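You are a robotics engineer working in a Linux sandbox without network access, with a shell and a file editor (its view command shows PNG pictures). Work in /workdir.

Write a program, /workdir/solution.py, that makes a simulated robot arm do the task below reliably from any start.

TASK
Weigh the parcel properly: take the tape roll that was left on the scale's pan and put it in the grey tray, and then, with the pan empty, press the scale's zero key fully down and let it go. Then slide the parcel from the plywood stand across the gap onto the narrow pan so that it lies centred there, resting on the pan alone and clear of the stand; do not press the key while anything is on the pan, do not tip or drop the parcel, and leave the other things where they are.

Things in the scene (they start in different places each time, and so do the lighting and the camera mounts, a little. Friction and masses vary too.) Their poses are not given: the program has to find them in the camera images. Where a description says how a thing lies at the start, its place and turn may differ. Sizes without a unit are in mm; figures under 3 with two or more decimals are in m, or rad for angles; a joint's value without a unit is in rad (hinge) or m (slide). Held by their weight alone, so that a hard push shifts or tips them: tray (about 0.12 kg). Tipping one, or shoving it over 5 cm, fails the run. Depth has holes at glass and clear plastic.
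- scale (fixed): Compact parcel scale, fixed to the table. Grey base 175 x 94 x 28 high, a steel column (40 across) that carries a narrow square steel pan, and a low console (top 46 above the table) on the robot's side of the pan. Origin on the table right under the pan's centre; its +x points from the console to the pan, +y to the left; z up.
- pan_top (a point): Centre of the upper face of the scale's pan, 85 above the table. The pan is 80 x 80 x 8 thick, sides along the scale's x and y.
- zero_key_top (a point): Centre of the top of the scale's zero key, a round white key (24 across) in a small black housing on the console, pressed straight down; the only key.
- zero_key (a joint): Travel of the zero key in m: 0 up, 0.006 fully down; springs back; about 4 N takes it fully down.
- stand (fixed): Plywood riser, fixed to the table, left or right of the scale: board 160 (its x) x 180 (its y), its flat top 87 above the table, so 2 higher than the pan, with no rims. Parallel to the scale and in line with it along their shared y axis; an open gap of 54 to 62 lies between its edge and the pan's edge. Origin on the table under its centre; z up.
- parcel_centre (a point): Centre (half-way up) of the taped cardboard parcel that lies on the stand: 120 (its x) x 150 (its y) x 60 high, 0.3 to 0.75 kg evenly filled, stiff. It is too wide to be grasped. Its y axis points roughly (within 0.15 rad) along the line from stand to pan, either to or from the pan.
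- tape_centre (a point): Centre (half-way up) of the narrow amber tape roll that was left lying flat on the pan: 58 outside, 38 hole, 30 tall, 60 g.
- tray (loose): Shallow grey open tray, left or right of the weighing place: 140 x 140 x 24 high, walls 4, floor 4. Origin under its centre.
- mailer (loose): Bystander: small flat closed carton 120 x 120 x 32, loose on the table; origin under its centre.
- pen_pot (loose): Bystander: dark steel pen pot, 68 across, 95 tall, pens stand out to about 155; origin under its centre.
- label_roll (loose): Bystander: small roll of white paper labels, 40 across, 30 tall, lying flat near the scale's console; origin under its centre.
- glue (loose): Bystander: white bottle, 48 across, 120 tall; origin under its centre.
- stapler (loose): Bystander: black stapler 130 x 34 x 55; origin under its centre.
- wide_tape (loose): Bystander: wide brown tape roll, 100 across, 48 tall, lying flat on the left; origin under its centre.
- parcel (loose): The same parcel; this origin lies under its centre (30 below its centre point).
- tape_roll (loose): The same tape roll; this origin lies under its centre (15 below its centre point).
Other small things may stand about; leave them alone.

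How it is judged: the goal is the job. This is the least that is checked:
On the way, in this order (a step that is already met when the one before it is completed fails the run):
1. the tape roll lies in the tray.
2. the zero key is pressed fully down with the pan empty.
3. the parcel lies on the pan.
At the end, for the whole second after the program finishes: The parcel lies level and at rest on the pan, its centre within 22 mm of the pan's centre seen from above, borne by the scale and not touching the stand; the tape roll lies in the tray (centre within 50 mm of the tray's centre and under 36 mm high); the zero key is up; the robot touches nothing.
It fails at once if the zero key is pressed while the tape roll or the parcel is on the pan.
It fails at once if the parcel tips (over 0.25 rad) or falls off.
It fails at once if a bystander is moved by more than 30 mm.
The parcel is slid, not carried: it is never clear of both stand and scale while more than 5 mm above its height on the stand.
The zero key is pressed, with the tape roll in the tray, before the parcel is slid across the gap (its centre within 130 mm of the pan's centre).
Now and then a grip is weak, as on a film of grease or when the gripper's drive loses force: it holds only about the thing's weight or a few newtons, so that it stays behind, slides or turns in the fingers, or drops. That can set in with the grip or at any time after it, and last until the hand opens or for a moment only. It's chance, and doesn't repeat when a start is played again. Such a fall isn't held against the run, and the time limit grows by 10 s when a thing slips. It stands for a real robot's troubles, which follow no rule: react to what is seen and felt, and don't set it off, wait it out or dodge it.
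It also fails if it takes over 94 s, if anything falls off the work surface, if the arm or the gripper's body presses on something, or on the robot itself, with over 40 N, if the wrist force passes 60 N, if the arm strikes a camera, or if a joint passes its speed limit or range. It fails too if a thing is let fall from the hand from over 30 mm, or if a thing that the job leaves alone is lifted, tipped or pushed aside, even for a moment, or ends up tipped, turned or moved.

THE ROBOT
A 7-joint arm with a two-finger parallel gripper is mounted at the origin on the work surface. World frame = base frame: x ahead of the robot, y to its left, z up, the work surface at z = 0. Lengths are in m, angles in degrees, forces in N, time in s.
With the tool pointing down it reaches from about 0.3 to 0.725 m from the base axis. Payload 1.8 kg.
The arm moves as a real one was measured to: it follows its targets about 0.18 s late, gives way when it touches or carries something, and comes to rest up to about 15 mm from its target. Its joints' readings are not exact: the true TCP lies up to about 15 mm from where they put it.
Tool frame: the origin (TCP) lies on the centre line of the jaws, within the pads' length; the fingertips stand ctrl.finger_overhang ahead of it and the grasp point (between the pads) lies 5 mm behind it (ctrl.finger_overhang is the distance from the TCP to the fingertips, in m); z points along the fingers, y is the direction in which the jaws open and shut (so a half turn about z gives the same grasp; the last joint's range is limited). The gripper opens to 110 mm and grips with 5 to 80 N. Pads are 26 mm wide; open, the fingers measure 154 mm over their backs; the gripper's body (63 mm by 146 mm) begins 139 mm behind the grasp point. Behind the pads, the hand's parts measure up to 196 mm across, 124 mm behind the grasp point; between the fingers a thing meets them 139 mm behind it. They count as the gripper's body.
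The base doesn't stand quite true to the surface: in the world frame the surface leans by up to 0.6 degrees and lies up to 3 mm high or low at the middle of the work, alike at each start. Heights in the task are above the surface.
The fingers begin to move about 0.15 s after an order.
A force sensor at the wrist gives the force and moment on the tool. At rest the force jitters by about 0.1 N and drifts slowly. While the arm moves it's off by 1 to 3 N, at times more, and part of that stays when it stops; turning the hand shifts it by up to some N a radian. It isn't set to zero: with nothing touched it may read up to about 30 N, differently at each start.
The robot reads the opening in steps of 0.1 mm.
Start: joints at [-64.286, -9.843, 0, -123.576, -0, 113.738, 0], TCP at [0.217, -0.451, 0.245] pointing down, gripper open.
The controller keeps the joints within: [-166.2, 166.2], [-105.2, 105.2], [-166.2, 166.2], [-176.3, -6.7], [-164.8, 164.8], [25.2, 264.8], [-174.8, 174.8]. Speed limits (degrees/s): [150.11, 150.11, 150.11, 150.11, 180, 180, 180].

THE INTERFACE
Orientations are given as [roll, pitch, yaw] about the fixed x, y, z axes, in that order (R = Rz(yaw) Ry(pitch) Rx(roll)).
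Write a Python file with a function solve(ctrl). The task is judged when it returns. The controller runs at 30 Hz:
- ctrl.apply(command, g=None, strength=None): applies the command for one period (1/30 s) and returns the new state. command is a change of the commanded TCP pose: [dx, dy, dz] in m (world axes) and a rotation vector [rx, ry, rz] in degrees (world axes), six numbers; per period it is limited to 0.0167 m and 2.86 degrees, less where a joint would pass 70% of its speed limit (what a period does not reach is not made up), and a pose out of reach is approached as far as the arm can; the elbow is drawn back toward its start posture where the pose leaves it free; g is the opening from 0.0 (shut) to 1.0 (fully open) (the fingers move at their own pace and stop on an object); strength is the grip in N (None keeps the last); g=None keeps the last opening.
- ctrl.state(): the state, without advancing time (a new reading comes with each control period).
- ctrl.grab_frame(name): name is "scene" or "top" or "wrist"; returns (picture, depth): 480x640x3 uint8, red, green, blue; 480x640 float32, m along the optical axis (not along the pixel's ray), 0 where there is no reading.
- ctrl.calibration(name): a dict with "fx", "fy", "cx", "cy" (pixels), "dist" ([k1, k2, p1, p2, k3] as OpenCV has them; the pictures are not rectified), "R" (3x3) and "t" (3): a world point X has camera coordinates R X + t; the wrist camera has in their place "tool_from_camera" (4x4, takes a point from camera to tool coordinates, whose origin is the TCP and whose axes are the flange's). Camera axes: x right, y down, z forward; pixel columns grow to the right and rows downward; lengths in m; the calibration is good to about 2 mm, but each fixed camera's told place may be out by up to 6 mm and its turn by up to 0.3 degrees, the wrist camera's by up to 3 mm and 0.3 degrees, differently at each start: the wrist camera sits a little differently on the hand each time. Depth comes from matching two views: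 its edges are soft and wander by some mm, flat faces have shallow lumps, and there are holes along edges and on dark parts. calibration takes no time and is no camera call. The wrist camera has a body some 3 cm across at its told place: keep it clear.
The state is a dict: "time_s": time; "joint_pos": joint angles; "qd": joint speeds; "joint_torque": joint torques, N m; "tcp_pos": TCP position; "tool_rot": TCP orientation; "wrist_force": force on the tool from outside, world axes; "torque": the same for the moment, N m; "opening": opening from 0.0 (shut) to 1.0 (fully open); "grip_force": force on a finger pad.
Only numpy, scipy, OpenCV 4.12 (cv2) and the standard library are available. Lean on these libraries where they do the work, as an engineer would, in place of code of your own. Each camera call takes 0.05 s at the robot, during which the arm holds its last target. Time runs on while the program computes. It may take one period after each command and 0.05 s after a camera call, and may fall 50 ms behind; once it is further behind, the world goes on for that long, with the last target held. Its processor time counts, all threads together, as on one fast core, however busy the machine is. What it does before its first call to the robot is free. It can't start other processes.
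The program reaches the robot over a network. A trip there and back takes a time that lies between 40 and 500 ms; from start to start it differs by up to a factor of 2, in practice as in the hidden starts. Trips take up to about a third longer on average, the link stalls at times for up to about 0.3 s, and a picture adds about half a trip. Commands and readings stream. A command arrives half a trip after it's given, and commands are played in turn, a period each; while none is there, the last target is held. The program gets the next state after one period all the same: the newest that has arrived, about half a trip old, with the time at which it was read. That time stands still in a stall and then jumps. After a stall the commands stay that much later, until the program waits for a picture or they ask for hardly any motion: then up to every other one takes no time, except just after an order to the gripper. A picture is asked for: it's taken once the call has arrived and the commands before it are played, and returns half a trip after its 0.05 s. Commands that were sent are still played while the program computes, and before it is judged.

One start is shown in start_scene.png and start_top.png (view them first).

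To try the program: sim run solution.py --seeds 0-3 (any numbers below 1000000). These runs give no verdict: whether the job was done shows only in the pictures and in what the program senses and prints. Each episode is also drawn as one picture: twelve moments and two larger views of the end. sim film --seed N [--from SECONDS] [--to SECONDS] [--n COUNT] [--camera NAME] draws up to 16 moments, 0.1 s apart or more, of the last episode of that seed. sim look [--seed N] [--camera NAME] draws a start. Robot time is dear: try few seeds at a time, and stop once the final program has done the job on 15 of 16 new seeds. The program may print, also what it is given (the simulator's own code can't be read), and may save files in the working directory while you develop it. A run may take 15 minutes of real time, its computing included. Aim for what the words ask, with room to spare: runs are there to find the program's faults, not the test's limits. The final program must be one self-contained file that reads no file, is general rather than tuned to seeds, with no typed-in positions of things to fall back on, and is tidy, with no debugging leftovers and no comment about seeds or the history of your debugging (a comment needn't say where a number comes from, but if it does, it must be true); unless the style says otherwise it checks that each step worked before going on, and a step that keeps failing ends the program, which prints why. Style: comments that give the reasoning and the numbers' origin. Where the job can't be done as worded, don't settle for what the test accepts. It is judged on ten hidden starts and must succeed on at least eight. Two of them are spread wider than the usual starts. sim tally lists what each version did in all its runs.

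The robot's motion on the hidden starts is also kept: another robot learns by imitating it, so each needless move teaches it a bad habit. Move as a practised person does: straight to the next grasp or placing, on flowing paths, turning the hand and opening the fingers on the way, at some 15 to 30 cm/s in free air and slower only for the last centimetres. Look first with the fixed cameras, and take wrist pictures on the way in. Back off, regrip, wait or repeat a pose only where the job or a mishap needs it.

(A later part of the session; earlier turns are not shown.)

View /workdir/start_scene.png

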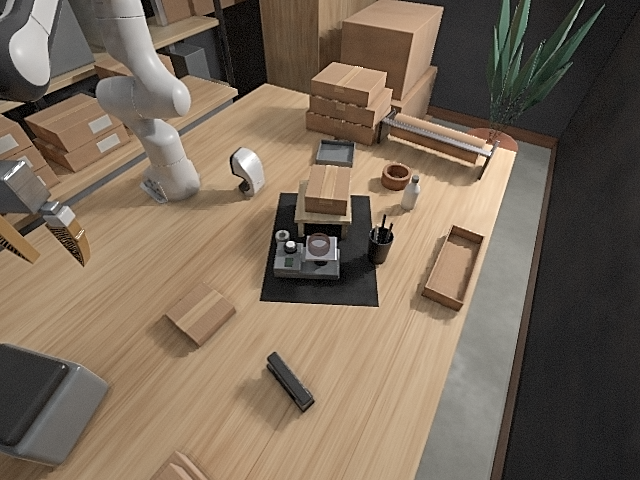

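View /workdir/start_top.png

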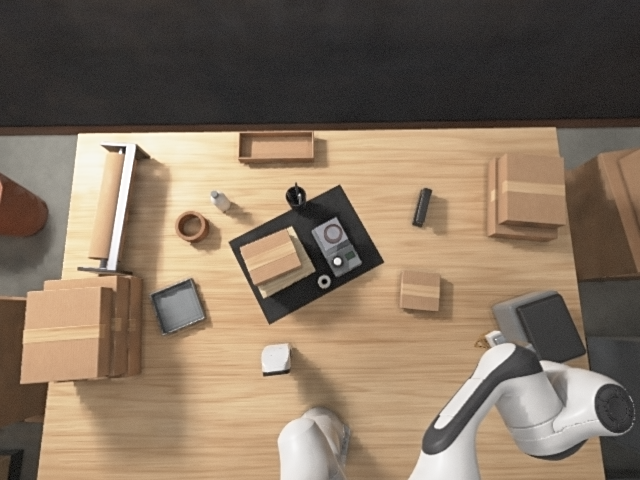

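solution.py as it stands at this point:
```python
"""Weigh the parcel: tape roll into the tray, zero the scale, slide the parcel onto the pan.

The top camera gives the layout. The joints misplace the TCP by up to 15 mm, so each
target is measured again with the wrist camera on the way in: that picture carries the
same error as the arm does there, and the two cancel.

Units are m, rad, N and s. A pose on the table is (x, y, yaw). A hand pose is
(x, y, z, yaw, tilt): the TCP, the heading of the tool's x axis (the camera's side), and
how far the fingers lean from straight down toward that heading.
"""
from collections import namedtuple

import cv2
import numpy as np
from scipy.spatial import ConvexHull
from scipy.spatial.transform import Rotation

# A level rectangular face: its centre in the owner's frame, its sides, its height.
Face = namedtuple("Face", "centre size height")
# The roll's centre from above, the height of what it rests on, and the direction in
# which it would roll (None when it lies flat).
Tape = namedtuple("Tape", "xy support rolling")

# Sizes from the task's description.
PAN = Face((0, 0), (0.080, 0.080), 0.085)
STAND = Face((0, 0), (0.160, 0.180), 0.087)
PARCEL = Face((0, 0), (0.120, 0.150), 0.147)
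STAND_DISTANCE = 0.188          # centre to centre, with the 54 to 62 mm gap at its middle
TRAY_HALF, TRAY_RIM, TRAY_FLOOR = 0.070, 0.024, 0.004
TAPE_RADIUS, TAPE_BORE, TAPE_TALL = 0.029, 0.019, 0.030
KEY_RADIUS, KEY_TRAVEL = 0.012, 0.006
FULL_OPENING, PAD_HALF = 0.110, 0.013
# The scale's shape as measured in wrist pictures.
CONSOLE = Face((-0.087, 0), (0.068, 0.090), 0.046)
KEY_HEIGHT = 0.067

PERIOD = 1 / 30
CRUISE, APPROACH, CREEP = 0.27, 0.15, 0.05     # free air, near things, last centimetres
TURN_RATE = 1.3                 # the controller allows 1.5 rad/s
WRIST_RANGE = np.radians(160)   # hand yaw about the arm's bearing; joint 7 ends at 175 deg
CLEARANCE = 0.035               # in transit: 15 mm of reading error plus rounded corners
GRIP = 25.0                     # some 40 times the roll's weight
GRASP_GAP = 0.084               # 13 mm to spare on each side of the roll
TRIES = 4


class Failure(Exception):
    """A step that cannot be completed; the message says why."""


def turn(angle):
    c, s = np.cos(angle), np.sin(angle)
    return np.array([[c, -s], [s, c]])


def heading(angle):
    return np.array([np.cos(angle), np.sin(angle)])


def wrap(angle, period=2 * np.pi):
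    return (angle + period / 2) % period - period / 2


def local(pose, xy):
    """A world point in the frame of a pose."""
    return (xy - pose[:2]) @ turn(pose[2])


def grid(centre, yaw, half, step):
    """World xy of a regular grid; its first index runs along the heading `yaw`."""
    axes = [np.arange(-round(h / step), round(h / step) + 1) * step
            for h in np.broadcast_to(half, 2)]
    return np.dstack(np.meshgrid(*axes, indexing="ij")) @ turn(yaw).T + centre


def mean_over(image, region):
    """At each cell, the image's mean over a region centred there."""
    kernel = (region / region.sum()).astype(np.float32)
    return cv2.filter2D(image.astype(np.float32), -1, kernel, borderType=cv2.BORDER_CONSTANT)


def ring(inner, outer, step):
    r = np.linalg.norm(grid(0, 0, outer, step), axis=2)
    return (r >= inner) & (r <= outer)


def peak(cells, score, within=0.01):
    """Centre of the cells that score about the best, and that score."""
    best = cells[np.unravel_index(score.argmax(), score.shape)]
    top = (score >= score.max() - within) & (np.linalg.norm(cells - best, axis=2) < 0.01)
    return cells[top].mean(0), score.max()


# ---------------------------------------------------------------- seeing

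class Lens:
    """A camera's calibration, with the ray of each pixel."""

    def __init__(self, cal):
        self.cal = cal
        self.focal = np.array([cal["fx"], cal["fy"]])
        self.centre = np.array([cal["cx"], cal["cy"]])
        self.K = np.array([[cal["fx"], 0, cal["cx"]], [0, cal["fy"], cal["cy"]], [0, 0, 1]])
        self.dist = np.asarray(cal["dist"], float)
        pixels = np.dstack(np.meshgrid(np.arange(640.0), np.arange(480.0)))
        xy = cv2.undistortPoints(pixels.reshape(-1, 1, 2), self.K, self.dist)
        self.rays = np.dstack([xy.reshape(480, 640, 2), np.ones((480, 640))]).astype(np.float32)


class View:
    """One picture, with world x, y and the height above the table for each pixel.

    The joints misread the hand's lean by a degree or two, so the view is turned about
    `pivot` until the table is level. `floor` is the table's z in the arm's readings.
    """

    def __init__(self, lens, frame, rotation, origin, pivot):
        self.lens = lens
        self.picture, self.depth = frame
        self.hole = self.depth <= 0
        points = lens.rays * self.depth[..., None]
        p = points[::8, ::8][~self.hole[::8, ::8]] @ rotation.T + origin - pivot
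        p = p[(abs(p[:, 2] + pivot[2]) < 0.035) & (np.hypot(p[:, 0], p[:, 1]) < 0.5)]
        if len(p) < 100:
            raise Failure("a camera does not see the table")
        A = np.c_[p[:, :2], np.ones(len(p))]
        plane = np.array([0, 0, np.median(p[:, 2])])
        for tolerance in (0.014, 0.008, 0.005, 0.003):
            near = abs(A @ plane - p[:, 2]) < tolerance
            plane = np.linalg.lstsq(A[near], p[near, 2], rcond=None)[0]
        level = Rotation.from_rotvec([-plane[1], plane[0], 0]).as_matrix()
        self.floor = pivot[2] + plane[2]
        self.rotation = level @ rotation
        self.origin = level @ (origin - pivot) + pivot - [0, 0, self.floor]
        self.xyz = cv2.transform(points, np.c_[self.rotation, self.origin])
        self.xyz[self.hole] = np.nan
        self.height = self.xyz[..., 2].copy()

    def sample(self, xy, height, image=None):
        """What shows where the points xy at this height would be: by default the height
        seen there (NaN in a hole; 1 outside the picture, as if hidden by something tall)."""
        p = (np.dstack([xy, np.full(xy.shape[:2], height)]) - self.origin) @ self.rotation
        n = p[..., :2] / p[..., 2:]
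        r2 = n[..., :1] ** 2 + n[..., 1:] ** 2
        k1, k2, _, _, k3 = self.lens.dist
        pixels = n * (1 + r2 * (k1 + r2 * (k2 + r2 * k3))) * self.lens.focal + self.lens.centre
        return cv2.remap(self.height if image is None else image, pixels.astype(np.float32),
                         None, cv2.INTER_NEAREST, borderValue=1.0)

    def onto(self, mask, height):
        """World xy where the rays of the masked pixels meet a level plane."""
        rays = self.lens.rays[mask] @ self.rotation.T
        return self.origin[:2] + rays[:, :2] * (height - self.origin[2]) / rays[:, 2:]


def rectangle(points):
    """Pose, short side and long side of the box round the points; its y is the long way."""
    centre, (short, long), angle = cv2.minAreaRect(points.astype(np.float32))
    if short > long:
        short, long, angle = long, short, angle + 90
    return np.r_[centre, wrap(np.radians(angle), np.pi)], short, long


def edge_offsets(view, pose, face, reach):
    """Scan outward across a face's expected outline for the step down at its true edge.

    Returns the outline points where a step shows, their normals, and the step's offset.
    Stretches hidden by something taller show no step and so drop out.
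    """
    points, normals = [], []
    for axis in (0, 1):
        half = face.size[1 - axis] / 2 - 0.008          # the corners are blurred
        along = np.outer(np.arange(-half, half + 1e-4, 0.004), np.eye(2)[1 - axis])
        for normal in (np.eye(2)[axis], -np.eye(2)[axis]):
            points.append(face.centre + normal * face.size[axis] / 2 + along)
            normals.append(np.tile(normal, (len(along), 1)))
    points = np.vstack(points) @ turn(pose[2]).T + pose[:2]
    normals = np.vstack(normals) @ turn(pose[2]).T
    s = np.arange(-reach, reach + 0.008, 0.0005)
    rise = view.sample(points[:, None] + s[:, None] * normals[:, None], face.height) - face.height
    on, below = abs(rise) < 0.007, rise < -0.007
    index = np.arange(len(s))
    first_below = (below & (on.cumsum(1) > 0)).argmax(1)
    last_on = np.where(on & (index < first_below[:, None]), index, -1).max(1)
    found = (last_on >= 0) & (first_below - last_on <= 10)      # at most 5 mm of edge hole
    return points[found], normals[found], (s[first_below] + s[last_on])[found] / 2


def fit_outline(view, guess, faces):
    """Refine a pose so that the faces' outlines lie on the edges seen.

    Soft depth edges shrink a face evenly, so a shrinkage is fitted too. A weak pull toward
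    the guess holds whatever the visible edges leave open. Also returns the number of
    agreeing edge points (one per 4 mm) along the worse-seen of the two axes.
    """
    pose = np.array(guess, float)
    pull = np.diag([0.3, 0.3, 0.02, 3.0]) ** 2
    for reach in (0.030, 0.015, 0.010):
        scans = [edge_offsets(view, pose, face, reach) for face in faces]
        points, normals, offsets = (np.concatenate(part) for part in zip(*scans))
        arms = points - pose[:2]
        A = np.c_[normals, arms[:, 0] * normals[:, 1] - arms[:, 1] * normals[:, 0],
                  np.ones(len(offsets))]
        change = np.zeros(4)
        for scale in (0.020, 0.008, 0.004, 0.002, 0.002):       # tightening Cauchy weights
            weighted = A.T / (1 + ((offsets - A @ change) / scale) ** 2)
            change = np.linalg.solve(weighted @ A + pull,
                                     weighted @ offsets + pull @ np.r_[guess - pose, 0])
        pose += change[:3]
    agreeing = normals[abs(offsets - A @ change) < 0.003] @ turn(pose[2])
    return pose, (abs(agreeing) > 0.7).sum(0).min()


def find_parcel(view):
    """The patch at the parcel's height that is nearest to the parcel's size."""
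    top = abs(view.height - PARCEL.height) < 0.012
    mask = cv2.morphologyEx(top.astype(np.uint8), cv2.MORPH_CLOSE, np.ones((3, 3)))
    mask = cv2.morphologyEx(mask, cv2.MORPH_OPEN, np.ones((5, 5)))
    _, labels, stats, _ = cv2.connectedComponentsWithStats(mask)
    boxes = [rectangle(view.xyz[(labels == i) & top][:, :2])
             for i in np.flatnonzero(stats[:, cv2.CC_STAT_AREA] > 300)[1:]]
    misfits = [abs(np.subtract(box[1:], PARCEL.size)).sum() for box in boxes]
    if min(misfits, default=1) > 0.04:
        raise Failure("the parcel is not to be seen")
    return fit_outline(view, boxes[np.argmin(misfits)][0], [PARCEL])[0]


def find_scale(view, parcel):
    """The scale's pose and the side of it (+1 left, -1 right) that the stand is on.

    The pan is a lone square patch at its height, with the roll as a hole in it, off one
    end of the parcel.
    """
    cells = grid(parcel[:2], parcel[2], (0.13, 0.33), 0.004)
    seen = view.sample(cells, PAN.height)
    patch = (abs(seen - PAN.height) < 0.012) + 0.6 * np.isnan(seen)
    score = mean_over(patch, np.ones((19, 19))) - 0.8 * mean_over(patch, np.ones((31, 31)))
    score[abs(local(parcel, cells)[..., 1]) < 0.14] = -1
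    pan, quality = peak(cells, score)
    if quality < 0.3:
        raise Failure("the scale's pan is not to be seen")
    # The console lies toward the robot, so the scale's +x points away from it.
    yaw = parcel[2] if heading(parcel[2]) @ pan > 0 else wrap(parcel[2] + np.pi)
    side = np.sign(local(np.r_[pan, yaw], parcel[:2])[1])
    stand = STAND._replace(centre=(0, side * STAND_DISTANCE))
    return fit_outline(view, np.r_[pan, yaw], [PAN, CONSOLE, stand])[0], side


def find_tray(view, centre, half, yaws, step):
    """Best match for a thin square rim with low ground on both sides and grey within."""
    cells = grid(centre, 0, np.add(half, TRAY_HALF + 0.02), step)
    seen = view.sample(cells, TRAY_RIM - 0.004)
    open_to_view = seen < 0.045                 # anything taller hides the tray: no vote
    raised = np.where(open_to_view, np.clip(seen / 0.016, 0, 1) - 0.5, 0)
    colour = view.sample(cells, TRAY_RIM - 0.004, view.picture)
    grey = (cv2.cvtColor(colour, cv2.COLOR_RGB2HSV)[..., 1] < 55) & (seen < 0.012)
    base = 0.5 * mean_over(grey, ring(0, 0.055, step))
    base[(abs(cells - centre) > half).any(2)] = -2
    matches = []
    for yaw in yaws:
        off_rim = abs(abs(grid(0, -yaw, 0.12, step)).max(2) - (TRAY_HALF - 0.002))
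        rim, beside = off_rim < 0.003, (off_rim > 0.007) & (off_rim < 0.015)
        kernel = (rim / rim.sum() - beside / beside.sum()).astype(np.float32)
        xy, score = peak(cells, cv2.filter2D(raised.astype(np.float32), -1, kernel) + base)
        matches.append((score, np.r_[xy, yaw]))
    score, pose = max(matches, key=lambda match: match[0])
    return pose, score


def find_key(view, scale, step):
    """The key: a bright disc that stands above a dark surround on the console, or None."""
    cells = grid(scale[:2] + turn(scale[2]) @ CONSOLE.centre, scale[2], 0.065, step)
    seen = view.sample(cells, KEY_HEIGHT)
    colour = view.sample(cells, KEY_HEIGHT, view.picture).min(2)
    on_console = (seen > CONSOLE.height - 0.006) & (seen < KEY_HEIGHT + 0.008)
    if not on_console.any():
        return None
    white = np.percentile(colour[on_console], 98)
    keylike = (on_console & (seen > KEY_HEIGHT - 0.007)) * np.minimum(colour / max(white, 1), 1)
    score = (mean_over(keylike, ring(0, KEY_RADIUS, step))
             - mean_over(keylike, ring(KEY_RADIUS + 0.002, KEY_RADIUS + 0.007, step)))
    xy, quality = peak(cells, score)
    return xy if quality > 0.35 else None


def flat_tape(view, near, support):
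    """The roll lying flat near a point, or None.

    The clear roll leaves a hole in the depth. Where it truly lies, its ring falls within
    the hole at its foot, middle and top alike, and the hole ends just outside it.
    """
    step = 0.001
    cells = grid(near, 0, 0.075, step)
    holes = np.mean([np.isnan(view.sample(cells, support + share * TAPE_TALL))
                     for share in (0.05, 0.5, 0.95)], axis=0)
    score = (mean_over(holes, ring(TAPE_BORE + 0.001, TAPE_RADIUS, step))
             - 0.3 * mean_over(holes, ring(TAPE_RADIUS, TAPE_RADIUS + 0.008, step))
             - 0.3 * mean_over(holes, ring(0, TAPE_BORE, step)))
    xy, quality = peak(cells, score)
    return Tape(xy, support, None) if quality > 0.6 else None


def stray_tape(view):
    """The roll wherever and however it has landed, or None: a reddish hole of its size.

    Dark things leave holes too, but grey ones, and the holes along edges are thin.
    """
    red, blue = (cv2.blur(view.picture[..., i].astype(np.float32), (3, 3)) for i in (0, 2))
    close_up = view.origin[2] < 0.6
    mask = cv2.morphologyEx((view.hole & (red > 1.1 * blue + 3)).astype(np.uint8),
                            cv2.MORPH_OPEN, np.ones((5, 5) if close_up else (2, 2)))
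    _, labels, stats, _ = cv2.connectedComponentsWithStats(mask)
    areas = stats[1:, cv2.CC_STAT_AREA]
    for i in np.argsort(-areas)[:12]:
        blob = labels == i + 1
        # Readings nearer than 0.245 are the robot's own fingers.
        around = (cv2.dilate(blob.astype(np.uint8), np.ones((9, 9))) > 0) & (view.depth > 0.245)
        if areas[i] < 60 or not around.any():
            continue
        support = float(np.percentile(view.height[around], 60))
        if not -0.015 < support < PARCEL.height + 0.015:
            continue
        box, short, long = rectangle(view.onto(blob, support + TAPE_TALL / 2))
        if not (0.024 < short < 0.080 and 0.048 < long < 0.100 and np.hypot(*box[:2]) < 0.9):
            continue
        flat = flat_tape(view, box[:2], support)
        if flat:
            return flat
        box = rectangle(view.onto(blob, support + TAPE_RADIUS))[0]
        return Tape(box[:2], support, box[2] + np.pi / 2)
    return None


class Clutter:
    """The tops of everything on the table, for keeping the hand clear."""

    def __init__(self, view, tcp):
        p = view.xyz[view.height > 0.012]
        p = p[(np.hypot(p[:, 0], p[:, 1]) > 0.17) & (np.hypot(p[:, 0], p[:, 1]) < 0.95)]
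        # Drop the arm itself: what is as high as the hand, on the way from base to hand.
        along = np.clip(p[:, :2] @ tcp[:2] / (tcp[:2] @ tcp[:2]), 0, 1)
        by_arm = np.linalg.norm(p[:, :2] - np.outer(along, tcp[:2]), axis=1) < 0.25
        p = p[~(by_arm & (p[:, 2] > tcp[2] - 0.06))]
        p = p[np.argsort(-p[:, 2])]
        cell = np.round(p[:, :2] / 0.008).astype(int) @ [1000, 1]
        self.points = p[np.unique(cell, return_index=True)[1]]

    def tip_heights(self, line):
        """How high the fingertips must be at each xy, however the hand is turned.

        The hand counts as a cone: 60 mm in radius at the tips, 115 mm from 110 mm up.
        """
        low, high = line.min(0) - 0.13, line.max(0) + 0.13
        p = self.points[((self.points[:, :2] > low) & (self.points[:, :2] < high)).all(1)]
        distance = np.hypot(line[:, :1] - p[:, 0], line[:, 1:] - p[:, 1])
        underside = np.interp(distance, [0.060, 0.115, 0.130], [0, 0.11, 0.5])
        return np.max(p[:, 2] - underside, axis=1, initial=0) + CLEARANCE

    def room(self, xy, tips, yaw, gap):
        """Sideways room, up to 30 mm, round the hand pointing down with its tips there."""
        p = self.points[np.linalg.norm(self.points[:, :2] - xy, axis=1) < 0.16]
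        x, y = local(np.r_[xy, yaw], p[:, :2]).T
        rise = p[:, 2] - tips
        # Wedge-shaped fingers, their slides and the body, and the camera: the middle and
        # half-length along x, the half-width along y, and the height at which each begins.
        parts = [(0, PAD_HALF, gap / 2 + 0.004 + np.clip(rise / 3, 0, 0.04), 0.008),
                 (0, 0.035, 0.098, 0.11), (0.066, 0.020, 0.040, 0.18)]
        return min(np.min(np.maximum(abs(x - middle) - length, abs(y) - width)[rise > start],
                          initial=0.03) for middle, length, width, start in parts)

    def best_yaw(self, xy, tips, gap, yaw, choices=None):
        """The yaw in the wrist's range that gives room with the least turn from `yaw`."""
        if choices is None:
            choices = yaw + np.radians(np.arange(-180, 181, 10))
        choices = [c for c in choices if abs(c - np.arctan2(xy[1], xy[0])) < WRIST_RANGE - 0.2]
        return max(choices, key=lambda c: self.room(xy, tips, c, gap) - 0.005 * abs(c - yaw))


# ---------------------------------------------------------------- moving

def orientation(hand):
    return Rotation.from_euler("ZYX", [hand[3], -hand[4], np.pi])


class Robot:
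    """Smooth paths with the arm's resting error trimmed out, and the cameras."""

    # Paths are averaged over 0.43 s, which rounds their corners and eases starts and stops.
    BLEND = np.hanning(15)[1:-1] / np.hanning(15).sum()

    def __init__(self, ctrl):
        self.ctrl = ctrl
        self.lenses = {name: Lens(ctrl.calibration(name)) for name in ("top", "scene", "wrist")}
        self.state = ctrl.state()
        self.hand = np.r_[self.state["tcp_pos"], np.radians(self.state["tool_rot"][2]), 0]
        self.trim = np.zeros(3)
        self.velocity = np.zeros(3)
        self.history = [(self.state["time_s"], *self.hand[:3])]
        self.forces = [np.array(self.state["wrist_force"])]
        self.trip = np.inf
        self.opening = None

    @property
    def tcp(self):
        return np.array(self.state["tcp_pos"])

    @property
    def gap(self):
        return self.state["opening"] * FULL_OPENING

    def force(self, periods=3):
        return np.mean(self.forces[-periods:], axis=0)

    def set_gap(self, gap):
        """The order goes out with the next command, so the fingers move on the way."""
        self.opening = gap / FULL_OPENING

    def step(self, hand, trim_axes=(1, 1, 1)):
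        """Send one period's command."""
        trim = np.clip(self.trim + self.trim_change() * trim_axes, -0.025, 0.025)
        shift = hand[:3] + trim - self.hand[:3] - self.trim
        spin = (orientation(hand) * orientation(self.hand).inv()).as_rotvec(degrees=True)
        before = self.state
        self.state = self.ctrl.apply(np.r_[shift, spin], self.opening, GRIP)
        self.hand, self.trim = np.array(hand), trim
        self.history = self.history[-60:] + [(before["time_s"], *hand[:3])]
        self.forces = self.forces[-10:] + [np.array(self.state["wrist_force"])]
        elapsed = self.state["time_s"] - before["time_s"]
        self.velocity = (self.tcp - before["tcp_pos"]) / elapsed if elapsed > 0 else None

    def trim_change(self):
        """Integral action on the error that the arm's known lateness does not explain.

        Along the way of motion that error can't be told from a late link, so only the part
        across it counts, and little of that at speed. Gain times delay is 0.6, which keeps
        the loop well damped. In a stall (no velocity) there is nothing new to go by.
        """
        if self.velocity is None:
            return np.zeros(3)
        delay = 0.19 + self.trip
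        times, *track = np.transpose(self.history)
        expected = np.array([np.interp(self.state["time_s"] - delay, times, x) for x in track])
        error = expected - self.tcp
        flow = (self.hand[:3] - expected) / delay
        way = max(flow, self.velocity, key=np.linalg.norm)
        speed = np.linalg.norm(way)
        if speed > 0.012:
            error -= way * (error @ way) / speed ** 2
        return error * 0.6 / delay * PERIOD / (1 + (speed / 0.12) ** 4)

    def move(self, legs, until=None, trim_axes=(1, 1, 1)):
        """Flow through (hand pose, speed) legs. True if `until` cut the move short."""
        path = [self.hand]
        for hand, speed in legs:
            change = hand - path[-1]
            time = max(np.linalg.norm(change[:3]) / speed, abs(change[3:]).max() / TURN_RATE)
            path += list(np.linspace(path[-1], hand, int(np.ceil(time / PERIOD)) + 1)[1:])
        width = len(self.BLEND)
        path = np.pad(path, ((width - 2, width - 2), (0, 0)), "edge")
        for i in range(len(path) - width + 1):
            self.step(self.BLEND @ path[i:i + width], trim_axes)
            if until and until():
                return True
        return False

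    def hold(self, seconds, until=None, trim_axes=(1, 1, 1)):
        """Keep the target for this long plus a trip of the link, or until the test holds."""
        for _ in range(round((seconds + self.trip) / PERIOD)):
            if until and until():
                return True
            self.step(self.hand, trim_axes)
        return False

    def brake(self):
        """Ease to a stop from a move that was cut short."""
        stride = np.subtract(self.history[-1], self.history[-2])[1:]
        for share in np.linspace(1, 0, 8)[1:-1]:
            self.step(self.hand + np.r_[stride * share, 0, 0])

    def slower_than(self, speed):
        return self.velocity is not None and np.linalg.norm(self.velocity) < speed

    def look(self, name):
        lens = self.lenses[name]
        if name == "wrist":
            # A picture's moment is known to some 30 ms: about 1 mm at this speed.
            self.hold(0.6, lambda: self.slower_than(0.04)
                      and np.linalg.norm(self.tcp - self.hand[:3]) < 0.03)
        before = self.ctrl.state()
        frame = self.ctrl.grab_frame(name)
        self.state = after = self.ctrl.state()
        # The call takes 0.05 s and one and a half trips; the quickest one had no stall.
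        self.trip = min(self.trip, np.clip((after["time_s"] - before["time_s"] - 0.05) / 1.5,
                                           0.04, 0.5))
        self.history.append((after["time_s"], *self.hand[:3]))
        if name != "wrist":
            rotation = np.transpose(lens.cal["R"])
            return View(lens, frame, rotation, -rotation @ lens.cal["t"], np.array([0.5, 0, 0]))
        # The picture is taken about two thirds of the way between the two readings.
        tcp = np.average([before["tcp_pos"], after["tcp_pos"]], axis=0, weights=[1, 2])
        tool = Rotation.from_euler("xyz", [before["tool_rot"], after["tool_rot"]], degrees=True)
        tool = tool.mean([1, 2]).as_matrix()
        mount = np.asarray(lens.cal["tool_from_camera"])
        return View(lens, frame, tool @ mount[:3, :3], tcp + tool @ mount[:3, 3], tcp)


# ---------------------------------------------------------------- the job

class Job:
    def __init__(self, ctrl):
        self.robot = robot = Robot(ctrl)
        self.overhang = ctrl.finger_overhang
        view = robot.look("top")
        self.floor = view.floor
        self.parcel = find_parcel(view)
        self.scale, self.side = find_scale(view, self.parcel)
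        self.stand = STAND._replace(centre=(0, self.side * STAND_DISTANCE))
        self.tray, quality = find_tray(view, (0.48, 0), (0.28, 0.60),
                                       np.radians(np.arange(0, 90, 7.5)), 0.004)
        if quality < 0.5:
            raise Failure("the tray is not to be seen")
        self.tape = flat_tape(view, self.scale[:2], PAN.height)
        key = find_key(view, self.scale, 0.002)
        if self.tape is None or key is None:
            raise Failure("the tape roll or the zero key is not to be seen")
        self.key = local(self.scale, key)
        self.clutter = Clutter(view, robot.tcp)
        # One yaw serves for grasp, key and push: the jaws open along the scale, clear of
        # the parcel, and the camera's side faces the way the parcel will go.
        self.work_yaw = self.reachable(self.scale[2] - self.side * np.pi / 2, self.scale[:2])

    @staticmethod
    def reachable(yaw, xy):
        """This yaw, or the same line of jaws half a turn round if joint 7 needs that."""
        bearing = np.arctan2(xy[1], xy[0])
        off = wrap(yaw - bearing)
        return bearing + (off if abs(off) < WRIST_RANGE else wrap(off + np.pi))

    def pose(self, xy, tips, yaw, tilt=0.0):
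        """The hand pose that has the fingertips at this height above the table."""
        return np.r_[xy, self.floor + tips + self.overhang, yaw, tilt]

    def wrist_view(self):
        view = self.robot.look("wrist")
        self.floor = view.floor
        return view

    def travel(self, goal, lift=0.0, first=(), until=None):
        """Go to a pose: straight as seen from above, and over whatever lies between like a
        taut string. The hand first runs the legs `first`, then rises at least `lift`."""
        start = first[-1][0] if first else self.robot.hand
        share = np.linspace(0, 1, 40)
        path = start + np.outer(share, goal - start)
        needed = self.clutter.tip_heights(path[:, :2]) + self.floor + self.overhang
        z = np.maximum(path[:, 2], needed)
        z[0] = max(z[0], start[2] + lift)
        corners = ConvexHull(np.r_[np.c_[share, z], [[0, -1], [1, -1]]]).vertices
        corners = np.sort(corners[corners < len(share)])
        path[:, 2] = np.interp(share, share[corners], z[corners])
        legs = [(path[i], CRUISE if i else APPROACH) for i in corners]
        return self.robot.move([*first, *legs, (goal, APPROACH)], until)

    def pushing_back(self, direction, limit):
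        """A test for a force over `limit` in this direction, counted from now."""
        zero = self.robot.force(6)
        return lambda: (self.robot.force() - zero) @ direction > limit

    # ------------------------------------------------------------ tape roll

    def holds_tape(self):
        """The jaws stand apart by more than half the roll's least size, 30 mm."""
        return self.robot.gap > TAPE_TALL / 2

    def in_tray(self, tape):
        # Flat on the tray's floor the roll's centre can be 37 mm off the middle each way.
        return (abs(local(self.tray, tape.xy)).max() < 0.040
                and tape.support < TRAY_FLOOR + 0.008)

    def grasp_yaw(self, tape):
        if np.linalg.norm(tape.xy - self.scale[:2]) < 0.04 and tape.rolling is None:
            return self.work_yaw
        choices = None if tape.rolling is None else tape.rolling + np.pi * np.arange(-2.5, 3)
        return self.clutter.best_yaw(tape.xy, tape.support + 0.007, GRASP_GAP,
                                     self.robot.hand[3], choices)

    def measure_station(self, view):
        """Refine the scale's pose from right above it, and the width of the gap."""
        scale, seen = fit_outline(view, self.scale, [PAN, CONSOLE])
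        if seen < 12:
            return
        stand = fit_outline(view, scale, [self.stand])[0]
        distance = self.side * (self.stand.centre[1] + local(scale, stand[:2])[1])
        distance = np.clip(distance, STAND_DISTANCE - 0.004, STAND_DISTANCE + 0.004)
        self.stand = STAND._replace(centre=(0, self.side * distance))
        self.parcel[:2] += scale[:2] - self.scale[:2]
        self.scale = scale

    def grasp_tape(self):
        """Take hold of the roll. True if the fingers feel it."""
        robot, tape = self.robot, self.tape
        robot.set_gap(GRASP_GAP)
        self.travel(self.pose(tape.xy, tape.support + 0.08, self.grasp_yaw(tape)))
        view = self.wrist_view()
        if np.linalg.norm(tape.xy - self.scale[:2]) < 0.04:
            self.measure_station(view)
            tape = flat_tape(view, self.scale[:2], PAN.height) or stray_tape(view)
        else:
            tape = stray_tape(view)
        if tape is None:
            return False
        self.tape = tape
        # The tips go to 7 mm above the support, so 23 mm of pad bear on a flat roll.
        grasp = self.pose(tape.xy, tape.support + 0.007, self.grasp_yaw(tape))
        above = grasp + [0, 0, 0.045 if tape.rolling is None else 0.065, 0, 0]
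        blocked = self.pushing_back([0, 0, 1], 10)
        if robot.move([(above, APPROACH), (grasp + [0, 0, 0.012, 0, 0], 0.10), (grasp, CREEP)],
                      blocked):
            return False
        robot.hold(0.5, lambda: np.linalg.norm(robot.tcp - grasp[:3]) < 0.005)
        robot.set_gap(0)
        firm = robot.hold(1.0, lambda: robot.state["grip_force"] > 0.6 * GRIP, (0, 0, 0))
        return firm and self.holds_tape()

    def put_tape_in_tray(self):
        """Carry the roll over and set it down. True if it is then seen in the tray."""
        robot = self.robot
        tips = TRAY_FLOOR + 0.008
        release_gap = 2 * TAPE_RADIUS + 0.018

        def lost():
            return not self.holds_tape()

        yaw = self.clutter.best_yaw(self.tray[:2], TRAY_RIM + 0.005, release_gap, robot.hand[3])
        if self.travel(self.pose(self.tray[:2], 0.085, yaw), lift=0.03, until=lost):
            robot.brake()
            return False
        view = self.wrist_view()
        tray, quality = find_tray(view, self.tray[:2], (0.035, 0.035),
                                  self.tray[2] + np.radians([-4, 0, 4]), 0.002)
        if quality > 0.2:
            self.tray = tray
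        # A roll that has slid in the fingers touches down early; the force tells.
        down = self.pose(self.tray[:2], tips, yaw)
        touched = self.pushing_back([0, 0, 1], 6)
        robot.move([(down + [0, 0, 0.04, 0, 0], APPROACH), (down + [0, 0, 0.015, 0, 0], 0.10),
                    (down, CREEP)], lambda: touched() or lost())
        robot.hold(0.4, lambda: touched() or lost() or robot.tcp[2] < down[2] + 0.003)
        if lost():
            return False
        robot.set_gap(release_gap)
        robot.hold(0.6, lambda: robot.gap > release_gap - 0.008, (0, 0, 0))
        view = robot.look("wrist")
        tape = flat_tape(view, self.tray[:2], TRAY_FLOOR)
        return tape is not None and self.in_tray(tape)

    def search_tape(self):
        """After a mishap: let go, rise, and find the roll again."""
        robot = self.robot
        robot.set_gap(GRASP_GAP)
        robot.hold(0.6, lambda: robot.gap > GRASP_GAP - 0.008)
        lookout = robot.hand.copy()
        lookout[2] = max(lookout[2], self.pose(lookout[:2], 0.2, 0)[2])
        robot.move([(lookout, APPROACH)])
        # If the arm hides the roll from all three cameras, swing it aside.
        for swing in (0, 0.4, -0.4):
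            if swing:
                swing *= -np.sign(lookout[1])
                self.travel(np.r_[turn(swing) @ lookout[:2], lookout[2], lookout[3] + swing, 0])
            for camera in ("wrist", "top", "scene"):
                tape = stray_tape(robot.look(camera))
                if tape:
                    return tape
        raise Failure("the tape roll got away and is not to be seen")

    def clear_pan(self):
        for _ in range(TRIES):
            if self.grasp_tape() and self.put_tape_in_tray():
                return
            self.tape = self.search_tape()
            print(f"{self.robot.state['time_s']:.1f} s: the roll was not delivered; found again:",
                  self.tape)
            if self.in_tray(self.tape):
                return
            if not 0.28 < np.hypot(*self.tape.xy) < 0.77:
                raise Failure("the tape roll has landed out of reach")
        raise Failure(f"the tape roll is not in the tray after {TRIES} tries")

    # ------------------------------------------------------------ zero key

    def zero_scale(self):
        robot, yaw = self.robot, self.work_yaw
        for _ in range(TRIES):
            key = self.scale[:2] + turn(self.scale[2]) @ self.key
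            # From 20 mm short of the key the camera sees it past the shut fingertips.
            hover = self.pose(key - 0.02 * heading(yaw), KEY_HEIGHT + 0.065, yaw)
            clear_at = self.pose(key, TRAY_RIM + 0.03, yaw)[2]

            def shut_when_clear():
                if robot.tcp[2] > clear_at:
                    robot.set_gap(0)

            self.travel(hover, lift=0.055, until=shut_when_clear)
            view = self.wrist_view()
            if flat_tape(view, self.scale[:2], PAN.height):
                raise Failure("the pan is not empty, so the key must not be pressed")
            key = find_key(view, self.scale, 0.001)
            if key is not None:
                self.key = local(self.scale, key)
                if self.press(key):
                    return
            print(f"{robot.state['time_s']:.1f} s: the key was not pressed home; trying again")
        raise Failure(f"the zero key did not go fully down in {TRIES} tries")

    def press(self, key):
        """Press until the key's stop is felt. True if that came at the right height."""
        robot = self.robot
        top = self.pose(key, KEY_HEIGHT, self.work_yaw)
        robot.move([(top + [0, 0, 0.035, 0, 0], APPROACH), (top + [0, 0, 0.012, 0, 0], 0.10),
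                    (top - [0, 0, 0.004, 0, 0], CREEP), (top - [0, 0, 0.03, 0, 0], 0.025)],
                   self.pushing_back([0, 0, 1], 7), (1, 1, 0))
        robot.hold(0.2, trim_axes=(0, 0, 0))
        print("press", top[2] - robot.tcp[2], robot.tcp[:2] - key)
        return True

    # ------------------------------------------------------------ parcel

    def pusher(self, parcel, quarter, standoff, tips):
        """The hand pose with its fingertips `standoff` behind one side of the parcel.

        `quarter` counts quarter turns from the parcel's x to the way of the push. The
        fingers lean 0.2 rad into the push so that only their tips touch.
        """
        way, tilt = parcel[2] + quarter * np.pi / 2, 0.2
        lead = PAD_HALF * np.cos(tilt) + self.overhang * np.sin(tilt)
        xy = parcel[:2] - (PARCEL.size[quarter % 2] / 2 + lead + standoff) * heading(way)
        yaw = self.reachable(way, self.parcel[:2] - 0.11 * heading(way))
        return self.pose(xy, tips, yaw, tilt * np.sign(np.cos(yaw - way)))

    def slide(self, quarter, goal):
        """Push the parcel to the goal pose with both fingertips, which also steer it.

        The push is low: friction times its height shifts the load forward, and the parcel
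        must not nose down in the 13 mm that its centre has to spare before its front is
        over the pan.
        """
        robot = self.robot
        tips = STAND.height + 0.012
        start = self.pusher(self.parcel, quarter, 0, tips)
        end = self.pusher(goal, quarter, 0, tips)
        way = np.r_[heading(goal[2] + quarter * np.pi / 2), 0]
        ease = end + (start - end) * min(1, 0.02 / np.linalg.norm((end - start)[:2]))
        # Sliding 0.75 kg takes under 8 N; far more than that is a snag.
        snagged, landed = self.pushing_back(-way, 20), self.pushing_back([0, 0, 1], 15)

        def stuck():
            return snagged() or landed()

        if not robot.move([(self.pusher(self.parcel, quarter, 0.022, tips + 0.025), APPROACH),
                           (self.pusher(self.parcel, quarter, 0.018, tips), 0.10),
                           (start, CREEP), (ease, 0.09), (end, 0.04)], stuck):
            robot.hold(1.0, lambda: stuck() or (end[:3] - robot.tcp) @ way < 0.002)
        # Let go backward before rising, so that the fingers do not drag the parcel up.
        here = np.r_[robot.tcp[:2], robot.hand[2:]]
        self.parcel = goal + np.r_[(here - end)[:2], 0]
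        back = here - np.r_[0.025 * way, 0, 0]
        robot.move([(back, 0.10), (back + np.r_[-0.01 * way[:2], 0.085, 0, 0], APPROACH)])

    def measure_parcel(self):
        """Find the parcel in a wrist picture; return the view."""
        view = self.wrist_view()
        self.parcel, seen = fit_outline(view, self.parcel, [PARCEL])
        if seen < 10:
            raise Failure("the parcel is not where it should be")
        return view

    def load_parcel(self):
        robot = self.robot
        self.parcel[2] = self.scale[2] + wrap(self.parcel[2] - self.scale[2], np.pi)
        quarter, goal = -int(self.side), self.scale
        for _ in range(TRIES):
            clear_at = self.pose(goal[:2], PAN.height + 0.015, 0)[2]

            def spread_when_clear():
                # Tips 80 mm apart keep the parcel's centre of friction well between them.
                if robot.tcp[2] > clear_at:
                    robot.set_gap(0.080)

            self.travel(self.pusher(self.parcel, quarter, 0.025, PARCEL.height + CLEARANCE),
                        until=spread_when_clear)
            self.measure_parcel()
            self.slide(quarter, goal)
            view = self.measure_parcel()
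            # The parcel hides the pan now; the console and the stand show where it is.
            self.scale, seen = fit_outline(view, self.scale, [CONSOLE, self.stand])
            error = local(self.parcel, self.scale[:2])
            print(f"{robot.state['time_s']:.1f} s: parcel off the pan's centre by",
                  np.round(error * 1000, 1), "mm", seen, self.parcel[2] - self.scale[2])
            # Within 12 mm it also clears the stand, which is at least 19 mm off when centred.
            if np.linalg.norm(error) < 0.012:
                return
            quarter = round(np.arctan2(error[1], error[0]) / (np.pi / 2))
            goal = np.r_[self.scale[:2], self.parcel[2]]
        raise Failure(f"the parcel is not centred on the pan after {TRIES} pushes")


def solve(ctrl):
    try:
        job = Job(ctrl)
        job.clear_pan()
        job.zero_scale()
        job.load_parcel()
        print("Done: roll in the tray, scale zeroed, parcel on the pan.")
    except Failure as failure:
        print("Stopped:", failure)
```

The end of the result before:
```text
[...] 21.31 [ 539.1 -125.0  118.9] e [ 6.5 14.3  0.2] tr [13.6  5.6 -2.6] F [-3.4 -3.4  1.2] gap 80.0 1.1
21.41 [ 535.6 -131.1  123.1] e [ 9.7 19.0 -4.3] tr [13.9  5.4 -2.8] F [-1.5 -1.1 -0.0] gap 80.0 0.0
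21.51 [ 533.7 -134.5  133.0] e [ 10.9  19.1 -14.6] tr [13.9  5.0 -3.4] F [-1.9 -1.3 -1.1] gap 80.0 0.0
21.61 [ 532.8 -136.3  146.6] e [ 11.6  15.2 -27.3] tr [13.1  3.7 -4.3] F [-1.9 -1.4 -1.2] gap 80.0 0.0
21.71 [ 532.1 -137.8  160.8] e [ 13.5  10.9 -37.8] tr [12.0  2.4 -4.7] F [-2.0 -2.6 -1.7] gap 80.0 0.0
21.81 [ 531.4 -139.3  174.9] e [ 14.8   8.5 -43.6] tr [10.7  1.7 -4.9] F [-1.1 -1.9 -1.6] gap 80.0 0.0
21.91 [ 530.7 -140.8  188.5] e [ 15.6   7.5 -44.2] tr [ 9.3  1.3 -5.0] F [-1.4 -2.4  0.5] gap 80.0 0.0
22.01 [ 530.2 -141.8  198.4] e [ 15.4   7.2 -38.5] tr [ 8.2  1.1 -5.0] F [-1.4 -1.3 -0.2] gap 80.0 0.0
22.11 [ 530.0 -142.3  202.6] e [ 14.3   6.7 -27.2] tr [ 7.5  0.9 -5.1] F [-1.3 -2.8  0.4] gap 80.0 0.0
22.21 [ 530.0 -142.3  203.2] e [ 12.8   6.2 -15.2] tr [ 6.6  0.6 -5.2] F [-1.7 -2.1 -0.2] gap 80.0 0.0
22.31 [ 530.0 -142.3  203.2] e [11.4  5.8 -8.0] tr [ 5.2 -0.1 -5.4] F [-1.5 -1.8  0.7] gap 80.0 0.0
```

```bash
cd /workdir; cat > ed.py <<'E'
s=open('solution.py').read()
def rep(a,b):
    global s
    assert s.count(a)==1,(s.count(a),a)
    s=s.replace(a,b)
def between(a,b,new):
    global s
    i=s.index(a); j=s.index(b,i); s=s[:i]+new+s[j:]
E
cat ed.py - > e1.py <<'E'
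rep('''    def step(self, hand, trim_axes=(1, 1, 1)):
        """Send one period's command."""
        trim = np.clip(self.trim + self.trim_change() * trim_axes, -0.025, 0.025)
''','''    def step(self, hand):
        """Send one period's command."""
        trim = np.clip(self.trim + self.trim_change(), -0.025, 0.025)
''')
rep('''the loop well damped. In a stall (no velocity) there is nothing new to go by.
        """
        if self.velocity is None:
''','''the loop well damped. In a stall (no velocity) there is nothing new to go by, and an
        arm that leans on something fixed would only wind the trim up.
        """
        if self.velocity is None or self.leaning:
''')
rep("        self.opening = None\n","        self.opening = None\n        self.leaning = False\n")
rep("def move(self, legs, until=None, trim_axes=(1, 1, 1)):","def move(self, legs, until=None):")
rep("path[i:i + width], trim_axes)","path[i:i + width])")
rep("def hold(self, seconds, until=None, trim_axes=(1, 1, 1)):","def hold(self, seconds, until=None):")
rep("self.step(self.hand, trim_axes)","self.step(self.hand)")
rep("0.6 * GRIP, (0, 0, 0))","0.6 * GRIP)")
rep("release_gap - 0.008, (0, 0, 0))","release_gap - 0.008)")
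between('''        """Press until the key's stop''','''    # ------------------------------------------------------------ parcel''','''        """Press until the key's stop is felt. True if the key gave way before that."""
        robot = self.robot
        top = self.pose(key, KEY_HEIGHT, self.work_yaw)
        # The key is home at 4 N, and the sensor may be 3 N off in motion.
        at_stop = self.pushing_back([0, 0, 1], 7.5)
        last_free = robot.tcp[2]

        def pressed():
            nonlocal last_free
            # The pads feel the first touch long before the wrist does.
            robot.leaning = robot.state["grip_force"] > 0.3 and robot.tcp[2] < top[2] + 0.01
            if not robot.leaning:
                last_free = robot.tcp[2]
            return at_stop()

        # The arm gives about 2 mm per N, so the target must go well past the key's stop.
        felt = robot.move([(top + [0, 0, 0.035, 0, 0], APPROACH), (top + [0, 0, 0.012, 0, 0], 0.10),
                           (top - [0, 0, 0.04, 0, 0], 0.045)], pressed)
        bottom = robot.tcp
        print("press", felt, top[2] - bottom[2], last_free - bottom[2], bottom[:2] - key)
        return felt and last_free - bottom[2] > KEY_TRAVEL - 0.002

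''')
rep('''                    robot.set_gap(0)

''','''                    robot.set_gap(0)
                    robot.leaning = False

''')
rep('''                    robot.set_gap(0.080)
''','''                    robot.set_gap(0.080)
                    robot.leaning = False
''')
between('''        ease = end + (start''','''        # Let go backward''','''        along = (end - start) / np.linalg.norm((end - start)[:2])
        # Sliding 0.75 kg takes under 8 N; far more than that is a snag.
        snagged, landed = self.pushing_back(-way, 20), self.pushing_back([0, 0, 1], 15)

        def over():
            # Under load the arm trails its target by a centimetre or more, so the target
            # runs on past the goal and the reading ends the push, early by the run-out.
            run_out = 0.04 * (robot.trip + 0.15)
            return (end[:3] - robot.tcp) @ way < run_out or snagged() or landed()

        robot.move([(self.pusher(self.parcel, quarter, 0.022, tips + 0.025), APPROACH),
                    (self.pusher(self.parcel, quarter, 0.018, tips), 0.10), (start, CREEP),
                    (end - along * min(0.015, np.linalg.norm((end - start)[:2])), 0.10),
                    (end + np.r_[0.03 * way, 0, 0], 0.04)], over)
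''')
rep('''        robot.move([(back, 0.10), (back + np.r_[-0.01 * way[:2], 0.085, 0, 0], APPROACH)])''','''        robot.move([(back, APPROACH), (back + np.r_[-0.01 * way[:2], 0.085, 0, 0], 0.2)])''')
rep("needed = self.clutter","needed = self.clutter")
open('solution.py','w').write(s)
E
python3 e1.py; cat solution.py rec_tail.py > dev.py; sim run dev.py --seeds 2-7
```

```text
seed 2: ran (23.05 s, 0.22 s of it while the program computed)
  peaks (forces smoothed over 0.04 s; joint_speed as a share of its limit): {'wrist_N': 13.33, 'joint_speed': 0.25}
  printed:
    press True 0.004831049564241463 0.007328696316831751 [-0.00061556 -0.00081616]
    21.6 s: parcel off the pan's centre by [ 4.9 -1.9] mm 40 0.006469233169914657
    Done: roll in the tray, scale zeroed, parcel on the pan.
    data/r42954.pkl trip 0.07226666666666688
seed 3: ran (24.49 s, 0.19 s of it while the program computed)
  peaks (forces smoothed over 0.04 s; joint_speed as a share of its limit): {'wrist_N': 13.82, 'joint_speed': 0.19}
  printed:
    press True 0.006466776360888146 0.007362716232751587 [ 0.00477889 -0.00044457]
    23.1 s: parcel off the pan's centre by [ 3.9 -2.2] mm 39 -0.002339981272489966
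    Done: roll in the tray, scale zeroed, parcel on the pan.
    data/r20330.pkl trip 0.044399999999998836
seed 4: ran (23.84 s, 0.1 s of it while the program computed)
  peaks (forces smoothed over 0.04 s; joint_speed as a share of its limit): {'wrist_N': 12.07, 'joint_speed': 0.28}
  printed:
    press True 0.0030334886574869963 0.00832445178321553 [-0.00231556 -0.00036586]
    22.5 s: parcel off the pan's centre by [ 7.8 -2.7] mm 40 -0.0045374344915884435
    Done: roll in the tray, scale zeroed, parcel on the pan.
    data/r75232.pkl trip 0.049999999999999996
seed 5: ran (23.44 s, 0.22 s of it while the program computed)
  peaks (forces smoothed over 0.04 s; joint_speed as a share of its limit): {'wrist_N': 14.6, 'joint_speed': 0.35}
  printed:
    press True 0.005035004390920306 0.008260880632980735 [0.00309707 0.00321596]
    22.1 s: parcel off the pan's centre by [8.4 8.3] mm 39 -0.015221426301350455
    Done: roll in the tray, scale zeroed, parcel on the pan.
    data/r76485.pkl trip 0.055533333333332276
seed 6: ran (30.07 s, 0.07 s of it while the program computed)
  peaks (forces smoothed over 0.04 s; joint_speed as a share of its limit): {'wrist_N': 14.72, 'joint_speed': 0.55}
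  printed:
    press True 0.008375857743955994 0.007408290775752155 [ 0.00312526 -0.00039746]
    22.2 s: parcel off the pan's centre by [ 8.3 10.5] mm 45 -0.026225052539109173
    28.7 s: parcel off the pan's centre by [ 9.4 -7.2] mm 12 -0.019985188677368135
    Done: roll in the tray, scale zeroed, parcel on the pan.
    data/r42084.pkl trip 0.049999999999999996
seed 7: ran (22.84 s, 0.07 s of it while the program computed)
  peaks (forces smoothed over 0.04 s; joint_speed as a share of its limit): {'wrist_N': 11.97, 'joint_speed': 0.28}
  printed:
    press True 0.008400100104752325 0.008426158363432842 [-0.00241551 -0.00264031]
    21.5 s: parcel off the pan's centre by [ 4.8 -2.3] mm 41 0.017784883131068952
    Done: roll in the tray, scale zeroed, parcel on the pan.
    data/r02272.pkl trip 0.04
seed 2 drawn, picture: /workdir/pics/film_19_2.png
seed 3 drawn, picture: /workdir/pics/film_19_3.png
seed 4 drawn, picture: /workdir/pics/film_19_4.png
seed 5 drawn, picture: /workdir/pics/film_19_5.png
seed 6 drawn, picture: /workdir/pics/film_19_6.png
seed 7 drawn, picture: /workdir/pics/film_19_7.png
6 run
```

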